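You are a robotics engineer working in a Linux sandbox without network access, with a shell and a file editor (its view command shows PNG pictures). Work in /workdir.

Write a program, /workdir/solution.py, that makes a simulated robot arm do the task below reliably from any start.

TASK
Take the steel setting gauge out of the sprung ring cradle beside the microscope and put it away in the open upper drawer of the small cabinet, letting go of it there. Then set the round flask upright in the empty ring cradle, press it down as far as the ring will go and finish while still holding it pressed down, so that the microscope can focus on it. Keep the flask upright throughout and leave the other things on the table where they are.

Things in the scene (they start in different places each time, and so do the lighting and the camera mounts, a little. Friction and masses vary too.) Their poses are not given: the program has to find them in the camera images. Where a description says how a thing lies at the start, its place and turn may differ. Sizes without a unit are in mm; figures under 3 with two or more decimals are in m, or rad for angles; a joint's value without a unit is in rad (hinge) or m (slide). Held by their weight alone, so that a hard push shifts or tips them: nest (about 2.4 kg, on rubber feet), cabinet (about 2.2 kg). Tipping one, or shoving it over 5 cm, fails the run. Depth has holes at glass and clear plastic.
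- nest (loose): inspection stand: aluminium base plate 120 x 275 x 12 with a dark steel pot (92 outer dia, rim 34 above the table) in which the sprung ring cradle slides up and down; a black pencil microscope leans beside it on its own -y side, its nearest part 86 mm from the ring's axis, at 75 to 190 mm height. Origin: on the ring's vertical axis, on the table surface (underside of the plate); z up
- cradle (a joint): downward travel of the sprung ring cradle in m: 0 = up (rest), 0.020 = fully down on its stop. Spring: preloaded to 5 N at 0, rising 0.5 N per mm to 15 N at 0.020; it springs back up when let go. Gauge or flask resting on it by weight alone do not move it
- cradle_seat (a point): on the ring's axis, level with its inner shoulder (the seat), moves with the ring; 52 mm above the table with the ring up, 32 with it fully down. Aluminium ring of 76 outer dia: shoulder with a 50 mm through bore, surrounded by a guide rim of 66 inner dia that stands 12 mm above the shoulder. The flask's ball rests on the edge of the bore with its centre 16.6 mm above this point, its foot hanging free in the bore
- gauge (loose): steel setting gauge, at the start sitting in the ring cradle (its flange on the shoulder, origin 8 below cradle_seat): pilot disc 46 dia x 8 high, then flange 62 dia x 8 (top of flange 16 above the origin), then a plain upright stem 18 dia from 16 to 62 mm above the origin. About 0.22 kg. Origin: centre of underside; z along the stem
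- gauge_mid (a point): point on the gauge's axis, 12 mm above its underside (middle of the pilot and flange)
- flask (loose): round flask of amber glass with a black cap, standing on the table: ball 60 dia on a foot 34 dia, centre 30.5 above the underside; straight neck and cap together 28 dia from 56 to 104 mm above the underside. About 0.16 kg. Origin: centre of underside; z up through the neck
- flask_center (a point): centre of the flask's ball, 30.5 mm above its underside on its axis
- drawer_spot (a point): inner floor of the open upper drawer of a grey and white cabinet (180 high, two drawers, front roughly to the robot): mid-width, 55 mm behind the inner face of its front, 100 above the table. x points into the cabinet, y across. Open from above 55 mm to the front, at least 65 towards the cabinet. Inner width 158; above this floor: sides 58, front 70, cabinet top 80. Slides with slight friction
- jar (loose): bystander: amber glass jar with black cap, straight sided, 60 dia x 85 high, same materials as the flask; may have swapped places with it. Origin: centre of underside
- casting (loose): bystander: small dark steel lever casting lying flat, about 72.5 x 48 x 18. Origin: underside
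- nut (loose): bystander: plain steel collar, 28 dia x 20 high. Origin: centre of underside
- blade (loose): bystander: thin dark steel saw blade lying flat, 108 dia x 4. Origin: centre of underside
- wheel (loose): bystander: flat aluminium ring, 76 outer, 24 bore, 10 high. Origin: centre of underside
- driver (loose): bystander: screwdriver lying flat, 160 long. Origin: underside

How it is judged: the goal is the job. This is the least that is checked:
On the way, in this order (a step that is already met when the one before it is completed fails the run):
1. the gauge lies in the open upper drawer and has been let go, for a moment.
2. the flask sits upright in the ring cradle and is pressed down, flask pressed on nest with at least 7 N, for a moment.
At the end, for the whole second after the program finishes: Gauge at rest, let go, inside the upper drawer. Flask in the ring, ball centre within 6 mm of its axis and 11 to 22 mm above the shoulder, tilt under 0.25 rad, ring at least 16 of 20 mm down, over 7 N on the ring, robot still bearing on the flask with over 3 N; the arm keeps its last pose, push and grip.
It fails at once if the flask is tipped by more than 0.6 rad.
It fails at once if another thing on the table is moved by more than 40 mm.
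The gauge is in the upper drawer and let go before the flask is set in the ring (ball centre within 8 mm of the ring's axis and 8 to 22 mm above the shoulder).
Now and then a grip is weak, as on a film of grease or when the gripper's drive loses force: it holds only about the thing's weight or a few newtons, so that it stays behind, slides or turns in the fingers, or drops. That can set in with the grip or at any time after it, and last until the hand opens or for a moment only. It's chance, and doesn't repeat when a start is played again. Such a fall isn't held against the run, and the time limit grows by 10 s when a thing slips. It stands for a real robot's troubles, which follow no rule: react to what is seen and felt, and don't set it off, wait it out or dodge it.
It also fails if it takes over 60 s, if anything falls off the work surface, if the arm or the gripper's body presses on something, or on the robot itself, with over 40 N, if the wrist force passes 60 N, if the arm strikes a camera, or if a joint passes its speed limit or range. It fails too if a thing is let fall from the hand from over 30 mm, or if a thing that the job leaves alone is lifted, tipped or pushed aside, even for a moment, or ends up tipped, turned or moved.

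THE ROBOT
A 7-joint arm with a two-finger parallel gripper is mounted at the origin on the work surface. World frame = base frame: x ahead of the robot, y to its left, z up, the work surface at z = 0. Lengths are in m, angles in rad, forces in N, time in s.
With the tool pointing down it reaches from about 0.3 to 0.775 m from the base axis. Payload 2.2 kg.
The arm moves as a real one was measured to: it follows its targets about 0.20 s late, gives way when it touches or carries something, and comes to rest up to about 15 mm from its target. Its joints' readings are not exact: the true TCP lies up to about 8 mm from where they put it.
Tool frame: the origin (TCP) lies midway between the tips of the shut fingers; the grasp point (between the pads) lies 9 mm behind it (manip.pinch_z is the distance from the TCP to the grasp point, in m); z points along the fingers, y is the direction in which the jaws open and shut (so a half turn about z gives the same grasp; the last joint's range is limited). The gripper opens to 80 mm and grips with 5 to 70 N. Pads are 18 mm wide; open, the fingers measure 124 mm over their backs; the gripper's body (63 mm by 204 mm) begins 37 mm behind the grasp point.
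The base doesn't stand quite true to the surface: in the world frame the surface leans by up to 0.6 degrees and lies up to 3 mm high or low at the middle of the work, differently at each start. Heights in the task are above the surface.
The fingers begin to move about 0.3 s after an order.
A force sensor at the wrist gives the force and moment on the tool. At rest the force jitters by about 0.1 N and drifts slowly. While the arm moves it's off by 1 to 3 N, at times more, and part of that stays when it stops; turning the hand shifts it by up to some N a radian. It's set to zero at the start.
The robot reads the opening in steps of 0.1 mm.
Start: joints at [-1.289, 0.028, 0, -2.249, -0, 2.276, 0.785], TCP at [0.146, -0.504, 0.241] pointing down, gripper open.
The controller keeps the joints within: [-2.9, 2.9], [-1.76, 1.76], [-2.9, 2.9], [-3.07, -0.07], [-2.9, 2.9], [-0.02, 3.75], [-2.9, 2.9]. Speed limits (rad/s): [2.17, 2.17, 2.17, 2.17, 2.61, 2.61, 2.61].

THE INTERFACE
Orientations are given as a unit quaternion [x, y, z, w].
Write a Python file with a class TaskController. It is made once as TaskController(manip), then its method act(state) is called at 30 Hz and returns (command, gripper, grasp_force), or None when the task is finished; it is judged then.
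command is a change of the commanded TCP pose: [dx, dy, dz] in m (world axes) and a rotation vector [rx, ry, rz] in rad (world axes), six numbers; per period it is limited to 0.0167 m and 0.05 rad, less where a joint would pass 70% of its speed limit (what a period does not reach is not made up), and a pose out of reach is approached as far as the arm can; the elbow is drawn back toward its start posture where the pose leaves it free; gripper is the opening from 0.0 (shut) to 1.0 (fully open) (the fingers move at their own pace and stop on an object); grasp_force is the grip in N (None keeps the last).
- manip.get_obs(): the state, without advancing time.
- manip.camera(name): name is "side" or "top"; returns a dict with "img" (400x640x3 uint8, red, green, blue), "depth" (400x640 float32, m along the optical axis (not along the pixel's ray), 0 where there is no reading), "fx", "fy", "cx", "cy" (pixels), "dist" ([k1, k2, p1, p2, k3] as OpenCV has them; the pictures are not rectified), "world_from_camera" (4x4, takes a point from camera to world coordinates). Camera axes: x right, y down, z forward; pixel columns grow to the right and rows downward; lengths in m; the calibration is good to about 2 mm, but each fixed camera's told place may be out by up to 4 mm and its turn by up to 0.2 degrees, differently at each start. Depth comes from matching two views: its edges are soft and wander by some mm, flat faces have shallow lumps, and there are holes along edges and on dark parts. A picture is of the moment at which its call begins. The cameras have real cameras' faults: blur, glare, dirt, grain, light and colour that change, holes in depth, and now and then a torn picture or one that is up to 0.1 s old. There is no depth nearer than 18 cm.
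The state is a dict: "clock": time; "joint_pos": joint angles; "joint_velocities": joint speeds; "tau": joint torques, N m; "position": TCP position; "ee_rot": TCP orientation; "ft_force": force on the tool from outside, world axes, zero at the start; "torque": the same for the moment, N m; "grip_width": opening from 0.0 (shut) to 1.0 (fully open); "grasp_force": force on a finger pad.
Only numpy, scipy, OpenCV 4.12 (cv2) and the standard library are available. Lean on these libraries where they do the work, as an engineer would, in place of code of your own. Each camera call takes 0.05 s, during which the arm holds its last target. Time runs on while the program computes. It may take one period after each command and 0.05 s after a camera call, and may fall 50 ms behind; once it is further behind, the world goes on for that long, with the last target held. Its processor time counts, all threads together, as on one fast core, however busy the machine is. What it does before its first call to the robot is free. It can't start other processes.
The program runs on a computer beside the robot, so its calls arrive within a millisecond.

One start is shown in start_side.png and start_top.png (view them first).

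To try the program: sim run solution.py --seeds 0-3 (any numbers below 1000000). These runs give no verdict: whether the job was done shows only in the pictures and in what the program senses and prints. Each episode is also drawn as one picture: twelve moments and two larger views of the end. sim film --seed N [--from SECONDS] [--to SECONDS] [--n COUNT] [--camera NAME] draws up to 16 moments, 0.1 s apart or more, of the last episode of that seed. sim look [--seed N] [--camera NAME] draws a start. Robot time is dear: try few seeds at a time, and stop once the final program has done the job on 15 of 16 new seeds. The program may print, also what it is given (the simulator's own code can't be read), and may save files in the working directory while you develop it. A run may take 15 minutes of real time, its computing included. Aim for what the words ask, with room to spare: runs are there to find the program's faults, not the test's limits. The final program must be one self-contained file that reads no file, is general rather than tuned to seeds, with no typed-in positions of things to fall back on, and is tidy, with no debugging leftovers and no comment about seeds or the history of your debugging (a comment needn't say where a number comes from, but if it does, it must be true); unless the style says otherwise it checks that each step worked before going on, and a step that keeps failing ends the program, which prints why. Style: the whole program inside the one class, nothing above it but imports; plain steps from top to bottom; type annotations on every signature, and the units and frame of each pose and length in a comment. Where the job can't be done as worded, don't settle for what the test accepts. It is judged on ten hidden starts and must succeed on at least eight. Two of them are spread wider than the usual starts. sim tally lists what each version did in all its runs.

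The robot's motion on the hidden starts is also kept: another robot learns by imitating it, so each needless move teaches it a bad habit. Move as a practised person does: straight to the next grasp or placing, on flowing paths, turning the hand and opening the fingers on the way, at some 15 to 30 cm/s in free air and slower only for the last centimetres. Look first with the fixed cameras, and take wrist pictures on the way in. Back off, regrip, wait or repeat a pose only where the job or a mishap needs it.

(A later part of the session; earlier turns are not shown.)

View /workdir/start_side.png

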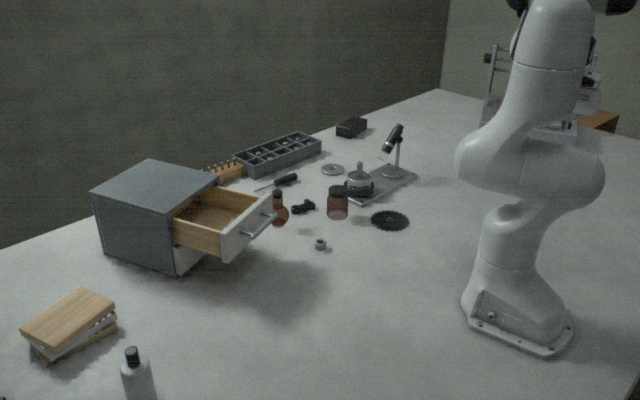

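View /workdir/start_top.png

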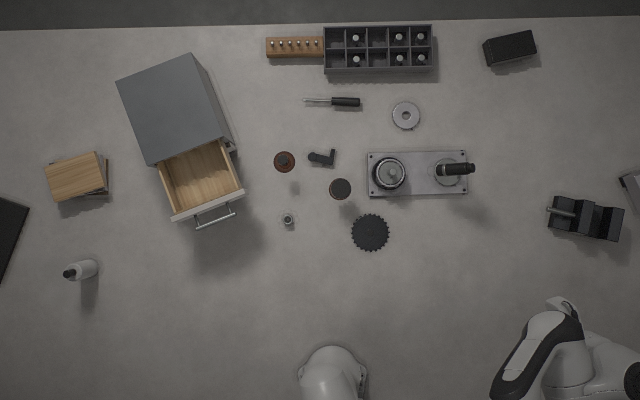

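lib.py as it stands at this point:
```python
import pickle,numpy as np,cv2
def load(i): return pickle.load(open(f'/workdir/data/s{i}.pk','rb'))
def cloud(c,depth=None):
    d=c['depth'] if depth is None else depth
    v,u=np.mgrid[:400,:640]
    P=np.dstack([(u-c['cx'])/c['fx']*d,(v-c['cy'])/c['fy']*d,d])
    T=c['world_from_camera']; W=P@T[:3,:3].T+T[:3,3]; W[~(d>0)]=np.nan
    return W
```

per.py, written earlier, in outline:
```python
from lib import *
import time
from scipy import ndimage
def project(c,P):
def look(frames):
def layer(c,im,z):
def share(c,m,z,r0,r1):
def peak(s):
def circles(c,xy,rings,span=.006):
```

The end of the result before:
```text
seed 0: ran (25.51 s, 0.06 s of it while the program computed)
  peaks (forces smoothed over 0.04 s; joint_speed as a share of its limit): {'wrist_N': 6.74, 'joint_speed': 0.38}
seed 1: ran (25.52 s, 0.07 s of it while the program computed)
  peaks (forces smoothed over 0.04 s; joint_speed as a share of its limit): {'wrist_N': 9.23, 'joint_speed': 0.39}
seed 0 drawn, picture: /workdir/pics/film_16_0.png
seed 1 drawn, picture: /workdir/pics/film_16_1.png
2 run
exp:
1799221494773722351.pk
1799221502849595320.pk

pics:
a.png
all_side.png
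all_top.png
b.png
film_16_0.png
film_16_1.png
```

```bash
cd /workdir; cat > an.py <<'E'
from lib import *
import glob
from scipy.spatial.transform import Rotation as R
np.set_printoptions(precision=1,suppress=True,linewidth=200)
fs=sorted(glob.glob('exp/*.pk'))
for f in fs:
    log,pics,info=pickle.load(open(f,'rb')); print(info[0])
    for i,l in enumerate(log):
        if i%(9 if f==fs[0] else 18)==0:
            Rn=R.from_euler('z',l['yaw'])*R.from_euler('x',np.pi)
            print('%.2f'%l['clock'],l['c']*1e3,(l['position']-l['c'])*1e3,(R.from_quat(l['ee_rot'])*Rn.inv()).as_rotvec()*1e3,l['ft_force'],l['torque']*1e3,'%.1f %.1f'%(l['grip_width']*80,l['grasp_force']))
rows=[]
from per import project
for f in fs:
  log,pics,info=pickle.load(open(f,'rb'))
  for k in (1,2):
    r=[]
    for p in pics:
        c=p[k]; u=project(c,p[0]['position']+[0,0,.06]).astype(int)-64; u=np.maximum(u,0)
        r.append(cv2.resize(c['img'][u[1]:u[1]+128,u[0]:u[0]+128,::-1],None,fx=3,fy=3,interpolation=cv2.INTER_CUBIC))
    rows.append(np.hstack(r))
cv2.imwrite('pics/a.png',np.vstack(rows))
E
python3 an.py
```

View /workdir/pics/a.png

View /workdir/pics/film_16_0.png

```text
[ 0.6 -0.2]
0.00 [ 146.  -504.2  240.4] [-0. -0.  0.] [1.6 0.5 0. ] [0. 0. 0.] [ 2.5 -5.8  1.7] 80.0 0.0
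0.52 [ 154.1 -497.7  240.4] [-7.9 -6.4  0. ] [1.6 0.4 5.8] [-0.4  0.1  0.2] [-7.3 12.4 -2.8] 80.0 0.0
0.82 [ 191.  -468.1  240.3] [-31.2 -28.5  -3.2] [ 8.9  2.2 31.1] [-0.9  0.1 -0.7] [-65.8  53.6   2.2] 80.0 0.0
1.12 [ 260.7 -412.3  240.3] [-50.4 -49.4  -5.7] [19.7  8.4 52.8] [-1.8 -1.1 -0.8] [-76.4  23.8   6.7] 80.0 0.0
1.42 [ 351.2 -339.8  240.2] [-61.1 -57.9  -3.8] [15.7 16.6 69.9] [ 1.2 -0.6 -0.2] [-41.5 -21.    2.1] 80.0 0.0
1.72 [ 442.9 -266.4  240.1] [-64.8 -49.6  -2.3] [ 3.7 16.9 71.9] [-1.5 -0.7 -1. ] [ 19.1 -53.8  -3.2] 80.0 0.0
2.02 [ 515.7 -208.1  240. ] [-56.6 -31.3   2.8] [-1.8 -5.6 55.1] [-0.8  0.1 -0.6] [ 56.3 -41.4 -15.3] 80.0 0.0
2.32 [ 556.5 -175.4  240. ] [-34.2 -14.2   1.2] [ -0.  -17.1  35.9] [1.1 0.4 0.7] [ 35.  -44.2 -17.1] 80.0 0.0
2.62 [ 566.9 -167.1  240. ] [-10.9   1.9  -1.3] [  9.1 -15.4  18.7] [0.2 0.3 1. ] [ 35.9 -60.   -0.1] 80.0 0.0
2.92 [ 567. -167.  240.] [-3.6  2.6 -2.5] [  9.4 -12.3  11.3] [-1.1 -0.5 -0.2] [-17.9 -25.6 -15.7] 80.0 0.0
3.22 [ 567. -167.  240.] [-3.3  0.9 -2.7] [  3.2 -10.1   9.7] [-0.8 -0.1 -0. ] [  0.9 -12.2 -11. ] 80.0 0.0
3.52 [ 567. -167.  240.] [-3.1  0.4 -3.1] [-2.3 -8.   9.9] [-1.2 -0.1  0.1] [  3.8 -18.3 -11.3] 80.0 0.0
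3.92 [ 567.  -167.   238.1] [-3.  -0.3 -1.6] [-8.4 -5.9  9.8] [-1.   0.2 -0.2] [ 25.  -20.2 -12.6] 80.0 0.0
4.22 [ 567.  -167.   202.4] [-3.8 -0.6 29.9] [-8.8  1.8  9.5] [-0.6 -0.8  0.6] [ 18.5 -44.7 -14.7] 80.0 0.0
4.52 [ 567.  -167.   152.2] [-3.1  0.2 39.5] [ 3.4 10.5  9.3] [0.3 0.1 1. ] [  5.7 -54.8 -16.6] 80.0 0.0
4.82 [ 567. -167.  140.] [-3.1  0.9  3.9] [14.7 15.4  7.1] [-0.7 -0.4 -1. ] [-19.  -62.4  -2.4] 80.0 0.0
5.12 [ 567. -167.  140.] [-2.5  0.7 -2.9] [11.1 14.9  8.1] [-0.6 -0.5  0.2] [-16.8 -68.5 -12.9] 80.0 0.0
5.42 [ 567. -167.  140.] [-2.4  0.3 -3.2] [ 6.2 15.7  9. ] [-0.7 -0.4  0.1] [ -9.  -55.8  -8.9] 80.0 0.0
5.72 [ 567. -167.  140.] [-2.5 -0.2 -3.4] [ 1.9 16.9  9.6] [-1.  -0.3  0.1] [  2.4 -55.8 -16. ] 80.0 0.0
6.12 [ 570. -167.  140.] [-5.5 -0.4 -3.6] [-2.3 17.9 10.7] [-0.9 -0.2  0.2] [ 12.5 -59.1 -12.6] 80.0 0.0
6.42 [ 570. -167.  140.] [-5.   0.  -3.4] [-3.8 17.8 10. ] [-1.1 -0.2  0.2] [  9.2 -52.9 -10.9] 80.0 0.0
6.72 [ 573. -167.  140.] [-7.3  0.  -3. ] [-4.7 16.8  7.8] [-1.5 -0.9  0.4] [  7.4 -48.4 -10.5] 80.0 0.0
7.02 [ 573. -167.  140.] [-5.6  0.3 -1.7] [-5.9 13.8  6.5] [-0.6 -0.2  0.2] [  7.8 -54.   -4.2] 80.0 0.0
7.32 [ 576. -167.  140.] [-8.   0.3 -1.3] [-6.6 12.9  4.7] [-1.1 -0.7  0.1] [  9.6 -40.   -9.1] 80.0 0.0
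7.62 [ 576. -167.  140.] [-6.3  0.6  0. ] [-7.7  9.8  3.8] [-1.1 -0.3 -0. ] [ 19.1 -47.9 -14.3] 80.0 0.0
7.92 [ 573. -167.  140.] [-3.4  0.3 -0.1] [-8.  10.1  1.7] [-1.2 -0.5  0.2] [ 17.9 -40.4 -10.3] 80.0 0.0
8.22 [ 573. -167.  140.] [-3.6 -0.2 -0.1] [-8.2 10.3 -0.8] [-0.7 -0.3  0. ] [ 16.4 -48.6 -16.2] 80.0 0.0
8.52 [ 570. -167.  140.] [-0.7 -0.2 -0.2] [-8.4 10.5 -2.2] [-1.  -0.3  0.4] [ 17.6 -42.2 -17.9] 80.0 0.0
8.82 [ 570. -167.  140.] [-0.9 -0.9 -0.2] [-8.6 10.7 -4.4] [-0.9 -0.5  0.3] [  9.6 -45.  -12.7] 80.0 0.0
9.12 [ 567. -167.  140.] [ 1.9 -0.8 -0.5] [-8.6 11.3 -5.5] [-0.9 -0.5  0.4] [ 14.7 -50.3 -14.5] 80.0 0.0
9.42 [ 567. -167.  140.] [ 0.7 -1.2 -1.4] [-8.2 13.6 -7.4] [-0.9 -0.2  0.2] [ 10.8 -49.1 -16. ] 80.0 0.0
9.72 [ 567. -164.  140.] [ 0.8 -3.3 -1.5] [-7.9 13.8 -6.9] [-0.7 -0.4  0.4] [  3.8 -46.7 -14.5] 80.0 0.0
10.02 [ 567. -164.  140.] [ 1.1 -0.8 -1.9] [-7.4 14.6 -3.9] [-1.  -0.3 -0.2] [ 21.6 -56.2 -19.5] 80.0 0.0
10.32 [ 567. -161.  140.] [ 1.  -3.5 -2. ] [-7.2 15.  -4.2] [-0.5 -1.   0.1] [ -4.4 -47.4  -7.7] 80.0 0.0
10.62 [ 567. -161.  140.] [ 1.3 -1.  -2.4] [-6.6 15.7 -1. ] [-0.5 -0.1  0. ] [ 10.  -55.1  -8.8] 80.0 0.0
10.92 [ 567. -158.  140.] [ 1.3 -3.7 -2.5] [-6.5 16.1 -1.2] [-0.4 -0.3  0.3] [ -1.6 -60.4   3.5] 80.0 0.0
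11.22 [ 567. -158.  140.] [ 1.5 -1.2 -2.9] [-5.8 16.8  2.1] [-0.5 -0.2  0.1] [ 25.1 -61.9  -4. ] 80.0 0.0
11.52 [ 567. -161.  140.] [ 1.2  0.7 -2.9] [-6.4 17.  -0.1] [-0.3 -0.7 -0.1] [ 19.9 -57.8  -5.6] 80.0 0.0
11.82 [ 567. -161.  140.] [ 0.7 -1.2 -2.9] [-7.2 17.3 -3.3] [-0.6 -0.4 -0.3] [ 19.7 -59.3  -7.5] 80.0 0.0
12.12 [ 567. -164.  140.] [ 0.5  1.2 -3. ] [-7.3 17.4 -4.6] [-0.4 -0.2 -0.4] [ 26.2 -67.2 -13.3] 80.0 0.0
12.42 [ 567. -164.  140.] [-0.  -0.6 -3. ] [-8.2 17.7 -7.7] [-0.7 -0.5  0.2] [ 21.9 -58.4 -14.3] 80.0 0.0
12.72 [ 567. -167.  140.] [-0.2  1.8 -3. ] [-8.2 17.7 -7.8] [-1.1 -0.6  0.6] [ 23.9 -61.8 -12.1] 80.0 0.0
13.02 [ 567. -167.  140.] [-0.8 -0.  -3. ] [-8.7 17.9 -8.2] [-0.7 -0.4  0. ] [ 20.6 -63.9 -14.5] 80.0 0.0
13.32 [ 567.  -167.   135.2] [-0.8 -0.   1.8] [-8.6 17.9 -8.2] [-0.7 -0.2  0.1] [ 14.  -64.4  -8. ] 80.0 0.0
13.62 [ 567.  -167.   109.1] [-1.2  0.2 23.2] [-8.5 16.1 -8.1] [-1.  -0.7  0.5] [ 16.1 -57.4 -17.2] 80.0 0.0
13.92 [ 567. -167.   87.] [-2.7  1.  16.9] [-6.1 17.2 -7.7] [-1.1 -0.6  0.2] [ 12.  -63.2 -10.3] 80.0 0.0
14.22 [ 567. -167.   85.] [-3.9  1.3 -0.6] [-4.4 19.3 -7.9] [-0.7 -0.6 -0.1] [  8.7 -62.1 -13.4] 80.0 0.0
14.52 [ 567. -167.   85.] [-3.6  1.2 -1.1] [-4.8 17.9 -8. ] [-0.8 -0.3  0. ] [  6.9 -57.4 -12.1] 80.0 0.0
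14.82 [ 567. -167.   85.] [-3.6  1.2 -1.1] [-4.8 17.8 -8. ] [-0.8 -0.4  0. ] [  9.7 -60.2  -8.5] 80.0 0.0
15.12 [ 567. -167.   85.] [-3.6  1.1 -1.1] [-4.8 17.8 -8. ] [-0.9 -0.2  0.1] [  8.9 -68.4  -6.4] 80.0 0.0
15.52 [ 567. -167.   85.] [-3.6  1.1 -1.1] [-4.8 17.8 -8.1] [-0.7 -0.3 -0. ] [  5.6 -59.5 -15.2] 80.0 0.0
15.82 [ 567. -167.   85.] [-3.6  1.1 -1.1] [-4.8 17.8 -8.1] [-0.7 -0.3 -0.1] [  9.6 -51.9 -17.1] 54.5 0.0
16.12 [ 567. -167.   85.] [0.7 0.8 1.3] [-8.2  3.7 -6.7] [ 3.1 -1.   0.9] [   27.6 -1007.3    26.7] 24.8 2.2
16.42 [ 567. -167.   85.] [3.7 1.  2.4] [-9.9 -4.  -5.3] [ 3.8 -0.9 -0.9] [ -103.9 -1153.9    45. ] 16.3 37.2
16.72 [ 567. -167.   85.] [3.7 1.  2.4] [-9.9 -4.  -5.2] [ 3.8 -0.8 -0.8] [  -91.9 -1152.2    43.2] 16.3 37.2
17.12 [ 567.  -167.    83.9] [3.7 1.  3.4] [-9.9 -4.  -5.2] [ 3.8 -0.9 -0.7] [  -99.9 -1137.6    36.8] 16.3 37.2
17.42 [ 567.  -167.    79.4] [3.8 1.  7.5] [-10.   -4.7  -5.2] [ 3.4 -0.8  0.7] [  -88.5 -1010.5    38.7] 16.3 37.1
17.72 [ 567.  -167.    71.9] [ 4.   0.9 13.9] [-10.2  -5.8  -5.2] [ 3.1 -0.2  2.9] [ -67.6 -805.8   30.3] 16.1 36.9
18.02 [ 567.  -167.    63.7] [ 4.1  1.  17.2] [-10.4  -7.7  -5.2] [ 2.6 -0.4  5.4] [ -71.5 -706.    28.1] 16.1 36.8
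18.32 [ 567.  -167.    57.6] [ 4.3  0.9 19.1] [-10.7  -9.9  -5.2] [ 2.9 -0.5  7.3] [ -71.2 -583.7   28.8] 16.1 36.8
18.62 [ 567.  -167.    55.2] [ 4.4  0.9 18.9] [-10.8 -10.9  -5.2] [ 2.3 -0.3  8.6] [ -62.6 -471.8   18.7] 16.1 36.8
18.92 [ 567. -167.   55.] [ 4.4  0.9 18.4] [-10.8 -11.   -5.2] [ 2.2 -0.6  8.9] [ -50.5 -438.5   16.2] 16.1 36.8
19.22 [ 567. -167.   55.] [ 4.4  0.9 18.4] [-10.8 -11.   -5.2] [ 2.2 -0.7  8.9] [ -58.  -435.1   18.7] 16.1 36.8
19.52 [ 567.  -167.    55.6] [ 4.4  0.9 17.8] [-10.8 -11.   -5.2] [ 2.2 -0.6  8.9] [ -55.5 -437.6   18.8] 16.1 36.8
19.82 [ 567.  -167.    66.3] [4.6 0.8 7.3] [-11.  -11.5  -5.3] [ 1.  -0.4  8.8] [   8.9 -156.    10.2] 16.0 36.8
20.12 [ 567.  -167.    81.3] [ 5.1  0.2 -4.6] [-11.7 -12.4  -5.8] [-1.8  0.8  6.7] [167.9 354.5 -27.6] 16.0 37.0
20.42 [ 567. -167.   85.] [ 5.   0.1 -0.7] [-11.5  -9.4  -6. ] [-0.7  0.7  3.2] [143.4 158.1 -28. ] 16.1 37.0
20.72 [ 567. -167.   85.] [ 4.9  0.1 -0.3] [-11.5  -9.2  -6. ] [-0.5  0.2  3.1] [143.1 100.8 -18.6] 16.1 37.0
21.02 [ 567.  -167.    87.2] [ 4.9  0.1 -2.6] [-11.5  -9.1  -6. ] [-0.5  0.1  3.2] [132.8  92.8 -19. ] 16.1 37.0
21.32 [ 567.  -167.   128.3] [  4.5  -0.  -39.5] [-11.1  -6.3  -6.3] [ 0.5 -0.5 -3.2] [  84.5 -457.3    4.7] 16.1 37.3
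21.62 [ 567. -167.  186.] [  3.8  -1.3 -57.5] [-11.8   3.7  -8.2] [-1.8 -1.6 -2.9] [ 34.5 -34.3 -12.8] 16.1 37.2
21.92 [ 567. -167.  200.] [  2.6  -1.8 -13.8] [-15.9  -1.5  -9.5] [-2.1 -0.7 -0.3] [ 49.9 -11.  -19.4] 16.1 37.2
22.22 [ 567. -167.  200.] [ 0.9 -1.4 -5.9] [-15.5   0.8  -9.5] [-0.6 -0.3 -1.9] [ 50.3 -26.1  -9.5] 16.1 37.2
22.52 [ 567. -167.  200.] [ 0.8 -1.4 -6. ] [-15.3   1.5  -9.5] [-0.7 -0.5 -1.9] [ 42.9 -32.4  -2.2] 16.1 37.2
22.92 [ 567.  -167.   191.3] [ 0.8 -1.4  2.7] [-15.3   1.5  -9.5] [-0.6 -0.4 -1.9] [ 45.7 -37.   -0.3] 16.1 37.2
23.22 [ 567.  -167.   143.8] [-2.6 -0.3 37.3] [-10.8  15.4  -9.2] [ 0.7 -0.6 -0.6] [ 46.3 -49.7  -2.1] 16.1 37.2
23.52 [ 567.  -167.   103.5] [-4.8  1.1 25.6] [-5.9 21.3 -7.7] [-0.1 -0.8 -3.2] [ 38.3 -78.   -8.3] 16.1 37.2
23.82 [ 567. -167.  100.] [-4.7  1.7 -0.3] [-4.  21.4 -7. ] [-2.  -0.4  5. ] [106.5 475.4 -34.1] 16.0 37.0
24.12 [ 567. -167.  100.] [-3.4  1.  -0.5] [-5.3 17.2 -7.4] [-0.  -0.6 -1.8] [ -15.6 -274.4    3.7] 16.1 37.2
[ 0.6 -0.2]
0.00 [ 146.  -504.2  240.4] [-0. -0.  0.] [1.6 0.5 0. ] [0. 0. 0.] [-1.7 -1.1 -2.6] 80.0 0.0
0.81 [ 196.8 -474.6  240.3] [-35.4 -23.1  -1.8] [ 5.7  1.2 31. ] [-2.1 -0.6 -0.2] [-52.5  72.4   2. ] 80.0 0.0
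1.41 [ 377.3 -369.5  240.2] [-71.  -44.9  -4.2] [13.5  6.1 66.1] [-0.4  1.2 -1.1] [-67.  -44.1   1.4] 80.0 0.0
2.01 [ 562.7 -261.7  240. ] [-63.6 -22.7   3. ] [ -3.3 -19.2  54.5] [ 2.2 -0.8 -0. ] [ 37.2 -56.6  -2.1] 80.0 0.0
2.61 [ 620.4 -228.1  240. ] [-12.2   3.7  -1.4] [ 12.3 -15.6  19.3] [ 1.7 -0.4 -0.5] [   2.1 -110.9   -6.7] 80.0 0.0
3.21 [ 620.5 -228.   240. ] [-3.6  0.5 -2.6] [-2.2 -8.1 11.6] [ 1.5 -0.6 -0.4] [-16.7 -80.5  -3. ] 80.0 0.0
3.91 [ 620.5 -228.   238.1] [-3.2 -0.5 -1.5] [-13.5  -3.1   7.3] [ 1.4 -0.2 -0.4] [ 18.2 -73.    7.3] 80.0 0.0
4.51 [ 620.5 -228.   152.2] [-3.2 -0.2 38.5] [-5.4 14.5  4.5] [ 2.  -0.3 -0.7] [  -9.8 -109.4   -2.7] 80.0 0.0
5.11 [ 620.5 -228.   140. ] [-2.5 -0.3 -3.4] [-2.6 18.1  2.6] [ 1.1 -0.5 -0.4] [   4.5 -115.2    4.3] 80.0 0.0
5.71 [ 620.5 -228.   140. ] [-2.3 -0.  -3.8] [-3.7 18.2 -4.1] [ 1.4 -0.7 -0.1] [  -9.3 -105.7   -3.9] 80.0 0.0
6.41 [ 623.5 -228.   140. ] [-4.7  1.  -3.8] [-4.6 18.3 -7.9] [ 1.6 -0.4 -0.4] [   3.9 -117.7   -2.1] 80.0 0.0
7.01 [ 626.5 -228.   140. ] [-5.4  1.3 -1.9] [-6.6 14.1 -9.5] [ 1.3 -0.3 -0.3] [  2.6 -96.1  -6.1] 80.0 0.0
7.61 [ 629.5 -228.   140. ] [-6.3  1.5 -0.1] [-8.2 10.  -9.6] [ 1.7 -0.4 -0.4] [  -0.2 -106.2    2.8] 80.0 0.0
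8.21 [ 626.5 -228.   140. ] [-3.8  0.3 -0.3] [-7.9 10.4 -9.7] [ 1.7 -0.3 -0.2] [   5.1 -107.4    1.6] 80.0 0.0
8.81 [ 623.5 -228.   140. ] [-1.1 -0.6 -0.4] [-7.8 10.6 -9.6] [ 1.7 -0.4 -0.3] [  -3.5 -112.7    3.9] 80.0 0.0
9.41 [ 620.5 -228.   140. ] [ 0.6 -1.1 -1.5] [-6.9 13.  -9.5] [ 1.5 -0.4  0. ] [  -5.2 -105.3    2.1] 80.0 0.0
10.01 [ 620.5 -225.   140. ] [ 1.1 -0.8 -2.1] [-5.9 14.3 -5.7] [ 1.4 -0.7  0.1] [  -6.8 -112.8   -9.7] 80.0 0.0
10.61 [ 620.5 -222.   140. ] [ 1.4 -1.  -2.8] [-4.9 15.7 -2.8] [ 1.4 -0.4 -0.2] [   4.1 -118.2    6.4] 80.0 0.0
11.21 [ 620.5 -219.   140. ] [ 1.7 -1.1 -3.5] [-4.  17.   0.2] [ 1.3 -0.4 -0.5] [ -0.3 -97.8  -3.7] 80.0 0.0
11.81 [ 620.5 -222.   140. ] [ 0.7 -1.  -3.5] [-5.7 17.7 -4.4] [ 1.5 -0.3 -0.3] [   2.3 -114.8    1.9] 80.0 0.0
12.41 [ 620.5 -225.   140. ] [-0.2 -0.2 -3.5] [-7.  18.3 -8. ] [ 1.3 -0.1 -0.3] [   7.7 -117.2    2.4] 80.0 0.0
13.01 [ 620.5 -228.   140. ] [-1.   0.5 -3.6] [-8.1 18.7 -8.7] [ 1.8 -0.4 -0.2] [  10.6 -120.5    6.3] 80.0 0.0
13.61 [ 620.5 -228.   109.1] [-1.3  0.8 23. ] [-8.  17.1 -8.6] [ 1.4 -0.4  0. ] [  -8.8 -114.2   -6.4] 80.0 0.0
14.21 [ 620.5 -228.    85. ] [-3.6  1.9 -1. ] [-4.8 20.  -8.1] [ 1.6 -0.4 -0.4] [  -2.2 -108.7    0.5] 80.0 0.0
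14.81 [ 620.5 -228.    85. ] [-3.3  1.7 -1.3] [-5.3 18.5 -8.1] [ 1.5 -0.5 -0.1] [  -4.1 -111.3   -0.2] 80.0 0.0
15.51 [ 620.5 -228.    85. ] [-3.3  1.7 -1.3] [-5.3 18.5 -8.1] [ 1.3 -0.6 -0.2] [ -10.2 -116.7    6.3] 80.0 0.0
16.11 [ 620.5 -228.    85. ] [-3.2  1.7 -1.3] [-5.4 18.  -8.1] [ 1.8 -0.5 -0.1] [   4.3 -185.9   -7.7] 24.7 0.2
16.71 [ 620.5 -228.    85. ] [-0.3  1.5 -0.6] [-7.9  7.  -7.8] [ 2.9 -0.   0.9] [  62.9 -484.1    6.3] 17.1 35.4
17.41 [ 620.5 -228.    79.4] [-0.3  1.5  5. ] [-7.9  7.  -7.8] [ 2.9 -0.1  0.7] [  52.  -485.9    4.3] 17.1 35.4
18.01 [ 620.5 -228.    63.7] [-0.4  1.6 14.4] [-8.   5.9 -7.7] [2.1 0.1 3.1] [  25.1 -434.     0.4] 17.1 35.4
18.61 [ 620.5 -228.    55.2] [-0.4  1.8 14.5] [-8.4  3.5 -7.6] [ 1.5 -0.1  6.3] [  27.  -226.    -4.8] 17.1 40.0
19.21 [ 620.5 -228.    55. ] [-0.4  1.8 14. ] [-8.4  3.2 -7.6] [ 1.4 -0.2  6.5] [  47.3 -192.9   -4.1] 17.1 40.0
19.81 [ 620.5 -228.    66.3] [-0.4  1.7  2.7] [-8.5  3.1 -7.6] [0.8 0.2 6.4] [116.  -10.3  -3.9] 17.1 40.0
20.41 [ 620.5 -228.    85. ] [ 1.5  0.3 -7. ] [-11.6  -3.   -8.4] [ 1.5 -0.5 -1.7] [  20.  -123.8    3.6] 17.1 39.9
21.01 [ 620.5 -228.    87.2] [ 1.4  0.3 -9.3] [-11.5  -2.8  -8.4] [ 1.7 -0.6 -1.7] [  24.7 -125.3   -2.7] 17.1 39.9
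21.61 [ 620.5 -228.   186. ] [  3.4  -1.3 -56.3] [-12.7   1.7  -9.5] [ 1.7  0.7 -2.7] [  7.3 -98.1   2.2] 17.1 39.9
22.21 [ 620.5 -228.   200. ] [ 0.7 -1.  -6.4] [-15.5   1.1 -10. ] [ 1.6 -0.4 -2.7] [ 29.2 -86.2   5.6] 17.1 39.9
22.91 [ 620.5 -228.   191.3] [ 0.6 -1.   2.2] [-15.3   1.7 -10. ] [ 1.4 -0.1 -2.3] [ 31.3 -98.2   0.9] 17.1 39.9
23.51 [ 620.5 -228.   103.5] [-4.5  1.6 24.1] [-5.1 22.6 -8.4] [ 0.9  1.7 -3.3] [  12.9 -136.6    3.9] 17.1 39.9
24.11 [ 620.5 -228.   100. ] [-4.8  2.1 -7.4] [-3.3 22.8 -7.6] [ 1.7 -0.2 -2.4] [  10.5 -139.8   -1.4] 17.1 39.9
```

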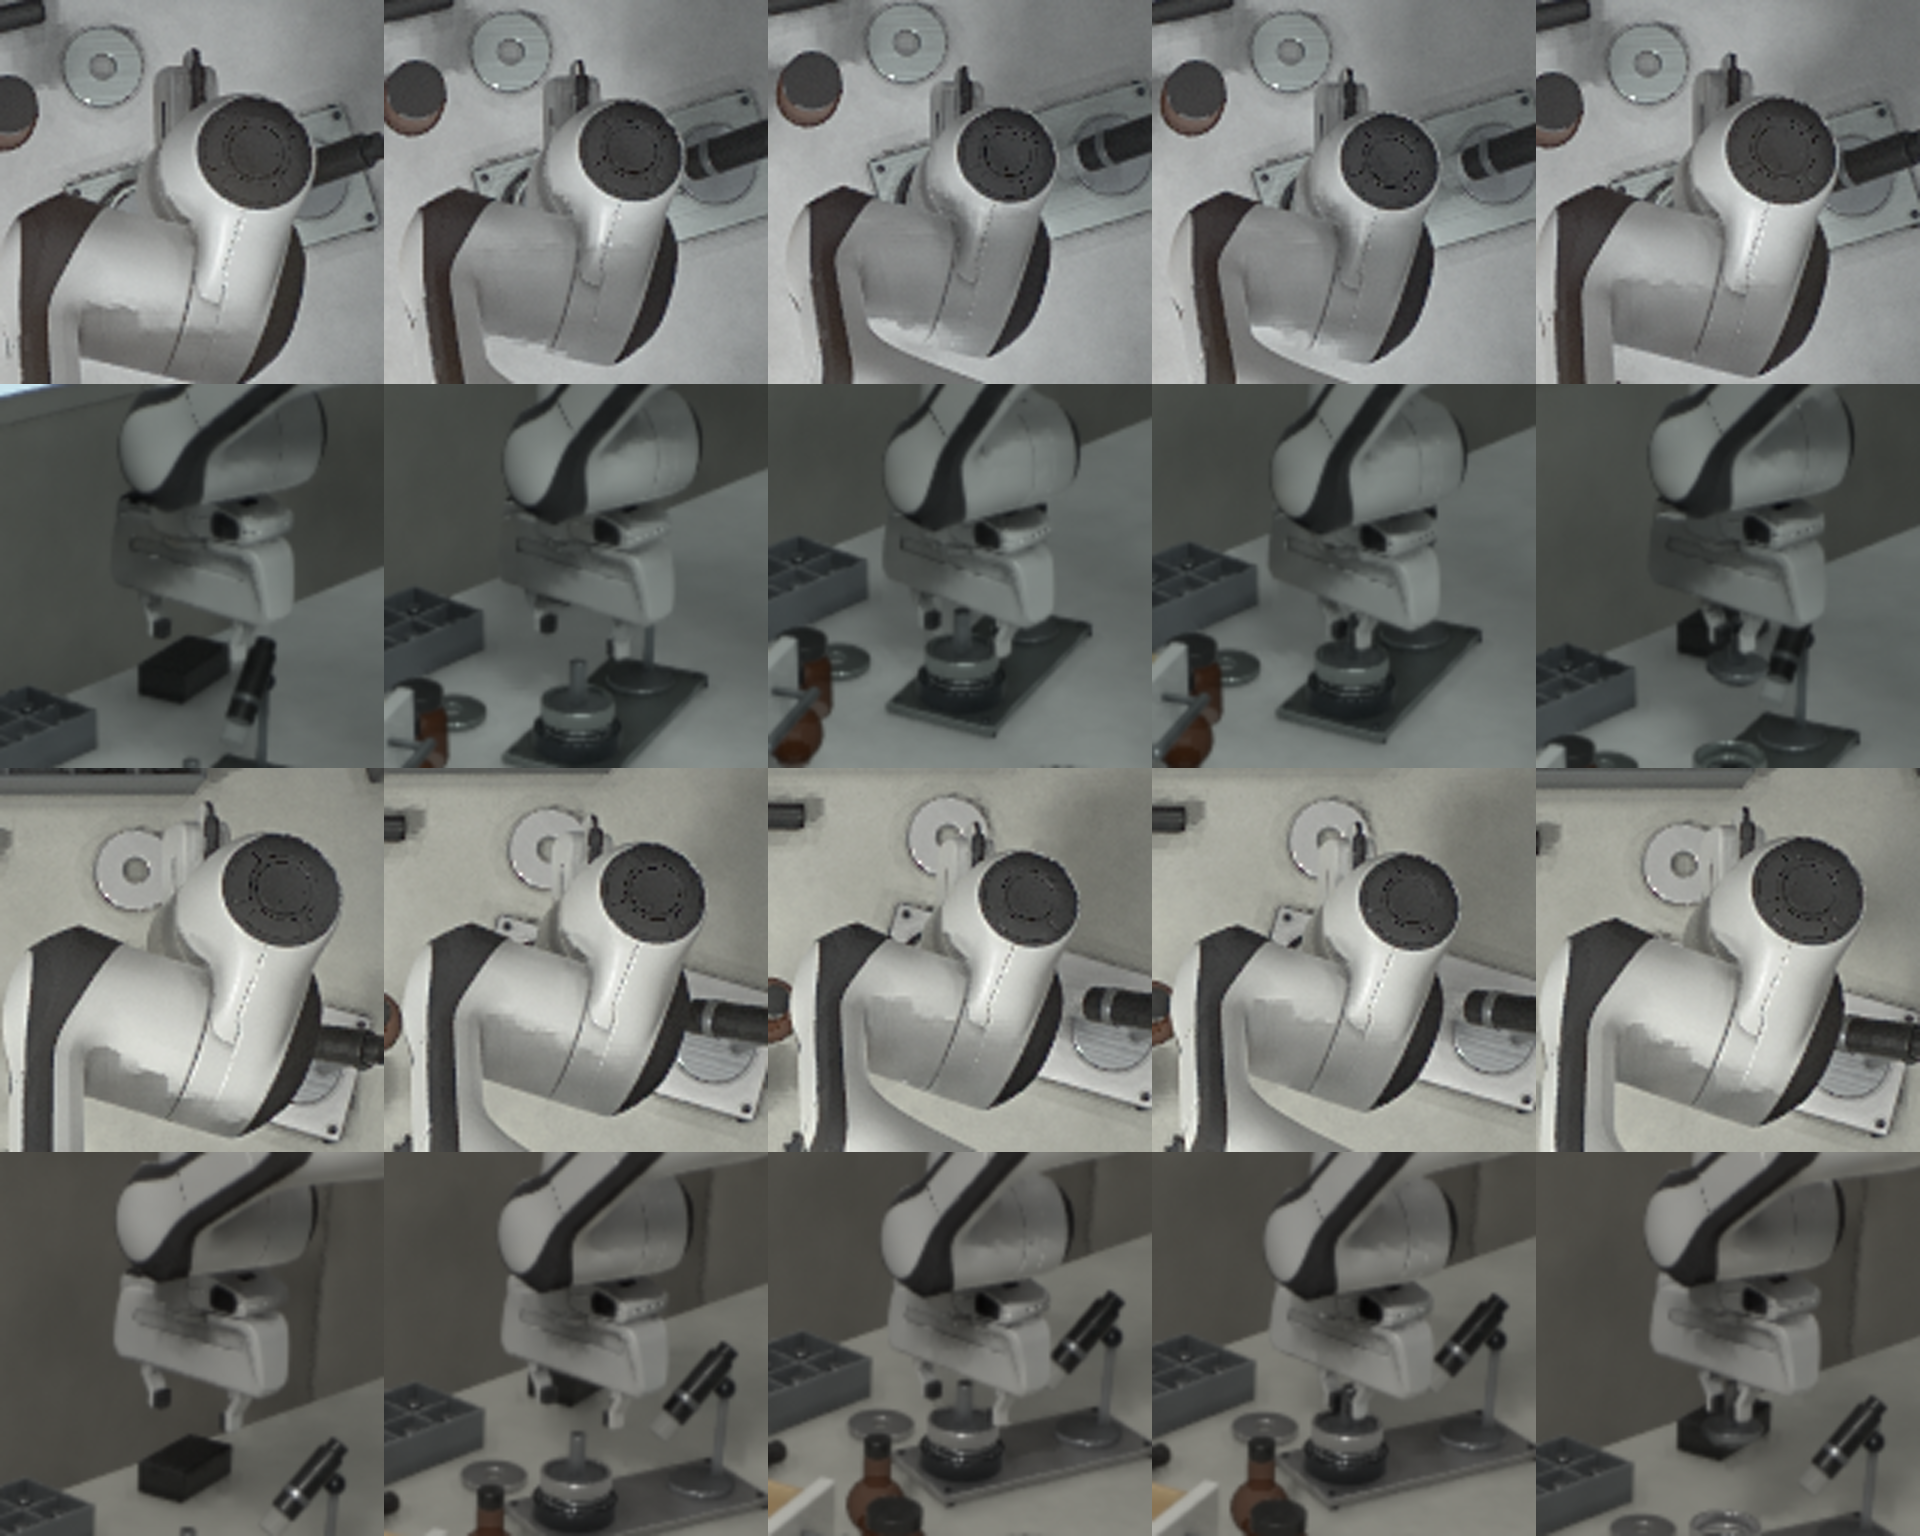

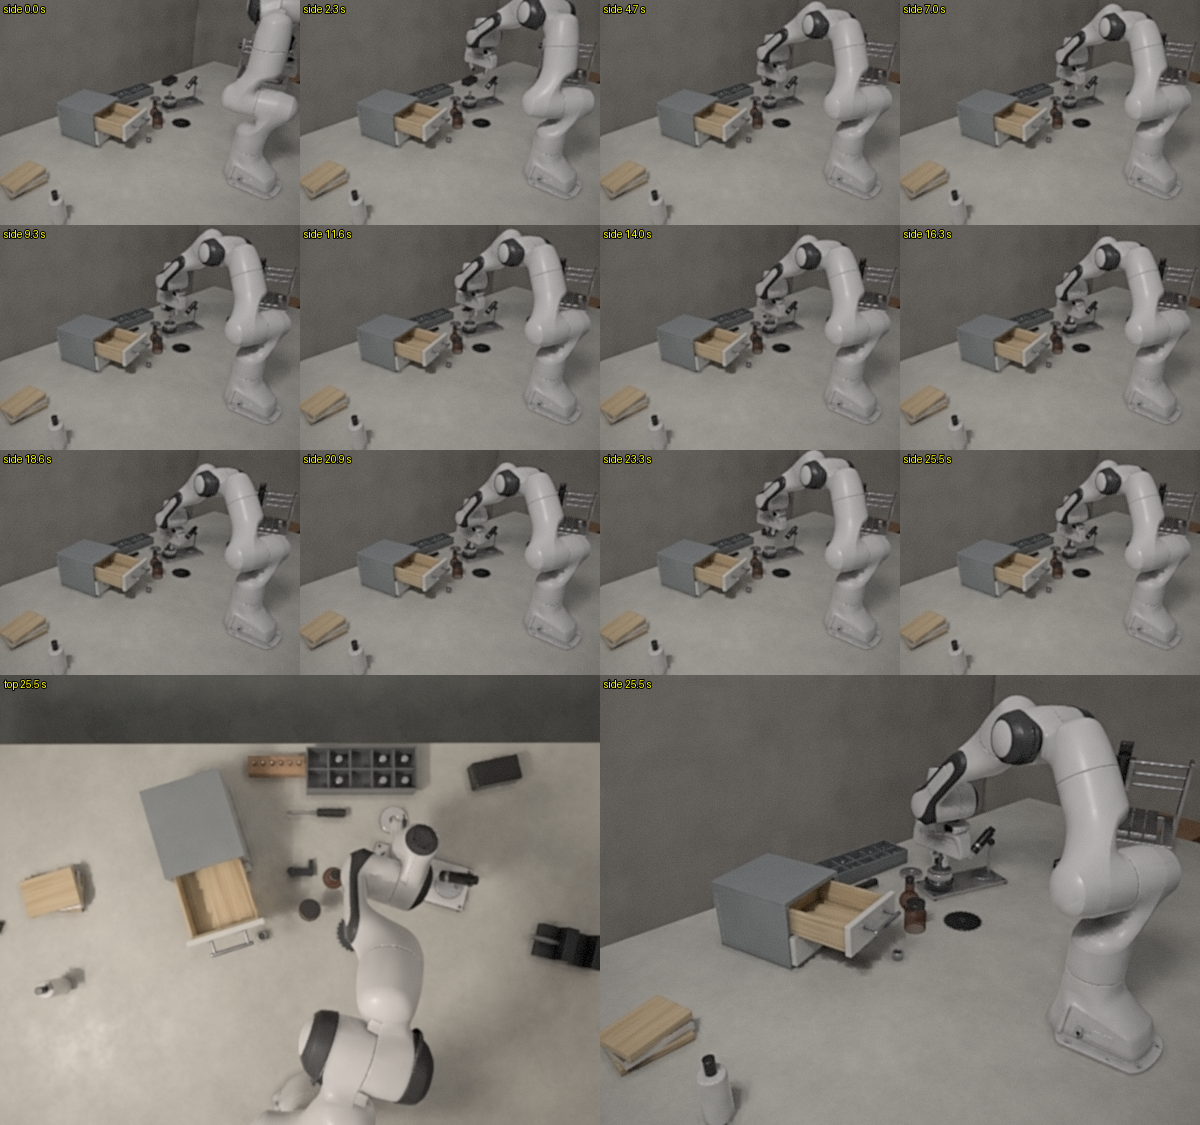

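```bash
cd /workdir; cat > cap.py <<'E'
from per import *
import glob
from scipy.spatial.transform import Rotation as R
np.set_printoptions(precision=1,suppress=True,linewidth=200)
tiles=[]
for f in sorted(glob.glob('exp/*.pk')):
  log,pics,info=pickle.load(open(f,'rb')); c0=look(info[1]); print(c0['plane']@[*info[0],1]*1e3)
  for s,c,_ in pics:
    Rt=R.from_quat(s['ee_rot'])*R.from_euler('z',np.pi/4-s['joint_pos'][6])
    L=Rt.inv().apply(cloud(c).reshape(-1,3)-s['position']).reshape(400,640,3)
    g=c['img'].mean(2)
    u=project(c,s['position']+Rt.apply([0,0,-.29])).astype(int)
    m=np.zeros((400,640),np.uint8); cv2.circle(m,tuple(u.tolist()),26,1,-1)
    dark=(g<0.5*np.percentile(g[m>0],95))&(m>0)
    dark=ndimage.binary_opening(ndimage.binary_fill_holes(dark),iterations=2)
    lab,n=ndimage.label(dark); dark=lab==lab[u[1],u[0]]
    core=ndimage.binary_erosion(dark,iterations=4); P=L[core]; P=P[np.isfinite(P[:,0])]
    pl=np.linalg.lstsq(np.c_[P[:,:2],np.ones(len(P))],P[:,2],rcond=None)[0]
    cn=max(cv2.findContours(dark.astype(np.uint8),cv2.RETR_EXTERNAL,cv2.CHAIN_APPROX_NONE)[0],key=len)[:,0]
    T=c['world_from_camera']; o=Rt.inv().apply(T[:3,3]-s['position'])
    ray=Rt.inv().apply(np.c_[(cn[:,0]-c['cx'])/c['fx'],(cn[:,1]-c['cy'])/c['fy'],np.ones(len(cn))]@T[:3,:3].T)
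    Q=o+ray*((-.29-o[2])/ray[:,2])[:,None]
    e=cv2.fitEllipse(np.float32(Q[:,:2]*1e3))
    print(P.mean(0)*1e3,pl*[100,100,1e3],np.r_[e[0],e[1],e[2]], Rt.apply([*e[0],0]), Rt.apply([1,0,0]))
    a=c['img'][u[1]-32:u[1]+32,u[0]-32:u[0]+32,::-1]; z=np.nan_to_num(-L[u[1]-32:u[1]+32,u[0]-32:u[0]+32,2])
    b=cv2.applyColorMap(np.clip((z-.26)/.05*255,0,255).astype(np.uint8),cv2.COLORMAP_TURBO)
    tiles.append(cv2.resize(np.vstack([a,b]),None,fx=5,fy=5,interpolation=cv2.INTER_CUBIC))
cv2.imwrite('pics/a.png',np.vstack([np.hstack(tiles[:5]),np.hstack(tiles[5:10])]))
E
python3 cap.py
```

View /workdir/pics/a.png

```text
1.9975569636939685
[  -4.2   -4.9 -293.2] [  23.1    4.  -292. ] [-3.5 -4.3 62.4 67.  29.6] [-2.4  5.  -0. ] [ 1.  -0.2  0. ]
[  -2.5   -1.7 -283.8] [ 114.1  142.2 -278.5] [ -2.4   1.2  61.9  83.8 168. ] [-2.7 -0.6  0. ] [ 1.  -0.2 -0. ]
[  -5.3   -5.  -293.8] [  20.6    0.4 -292.7] [-4.5 -4.5 62.3 66.  17.6] [-3.1  5.5  0. ] [ 1.  -0.3 -0. ]
[  -5.5   -5.1 -294.3] [  20.8    5.9 -292.9] [-4.6 -4.5 62.3 66.  25.2] [-3.3  5.5 -0.1] [ 1.  -0.3  0. ]
[  -4.6   -4.6 -293.6] [  24.5   -0.2 -292.4] [-3.8 -4.1 62.7 66.5 26.1] [-2.6  5.  -0.1] [ 1.  -0.3  0. ]
-0.8007105826032741
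[   3.1   -0.7 -289.8] [  38.1    8.3 -290.9] [ 3.1 -0.7 61.3 67.1 19.1] [ 3.2 -0.2  0. ] [ 1.  -0.3  0. ]
[   2.8   -1.1 -290. ] [  23.    -1.1 -290.7] [ 2.8 -1.  60.7 66.6 16.3] [ 3.   0.1 -0.1] [ 1.  -0.3 -0. ]
[   2.3   -0.9 -290.4] [  18.6    3.9 -290.8] [ 2.4 -0.9 60.7 66.7 15.7] [ 2.6  0.1 -0. ] [ 0.9 -0.3 -0. ]
[   2.3   -1.  -291.1] [  20.3   -3.9 -291.6] [ 2.7 -0.9 61.7 66.5 23.4] [ 2.8 -0.1 -0. ] [ 0.9 -0.3 -0. ]
[   2.7   -1.  -290.7] [  29.1   -1.8 -291.5] [ 2.9 -0.9 61.1 66.6 19.2] [ 3.  -0.2 -0. ] [ 0.9 -0.3  0. ]
```

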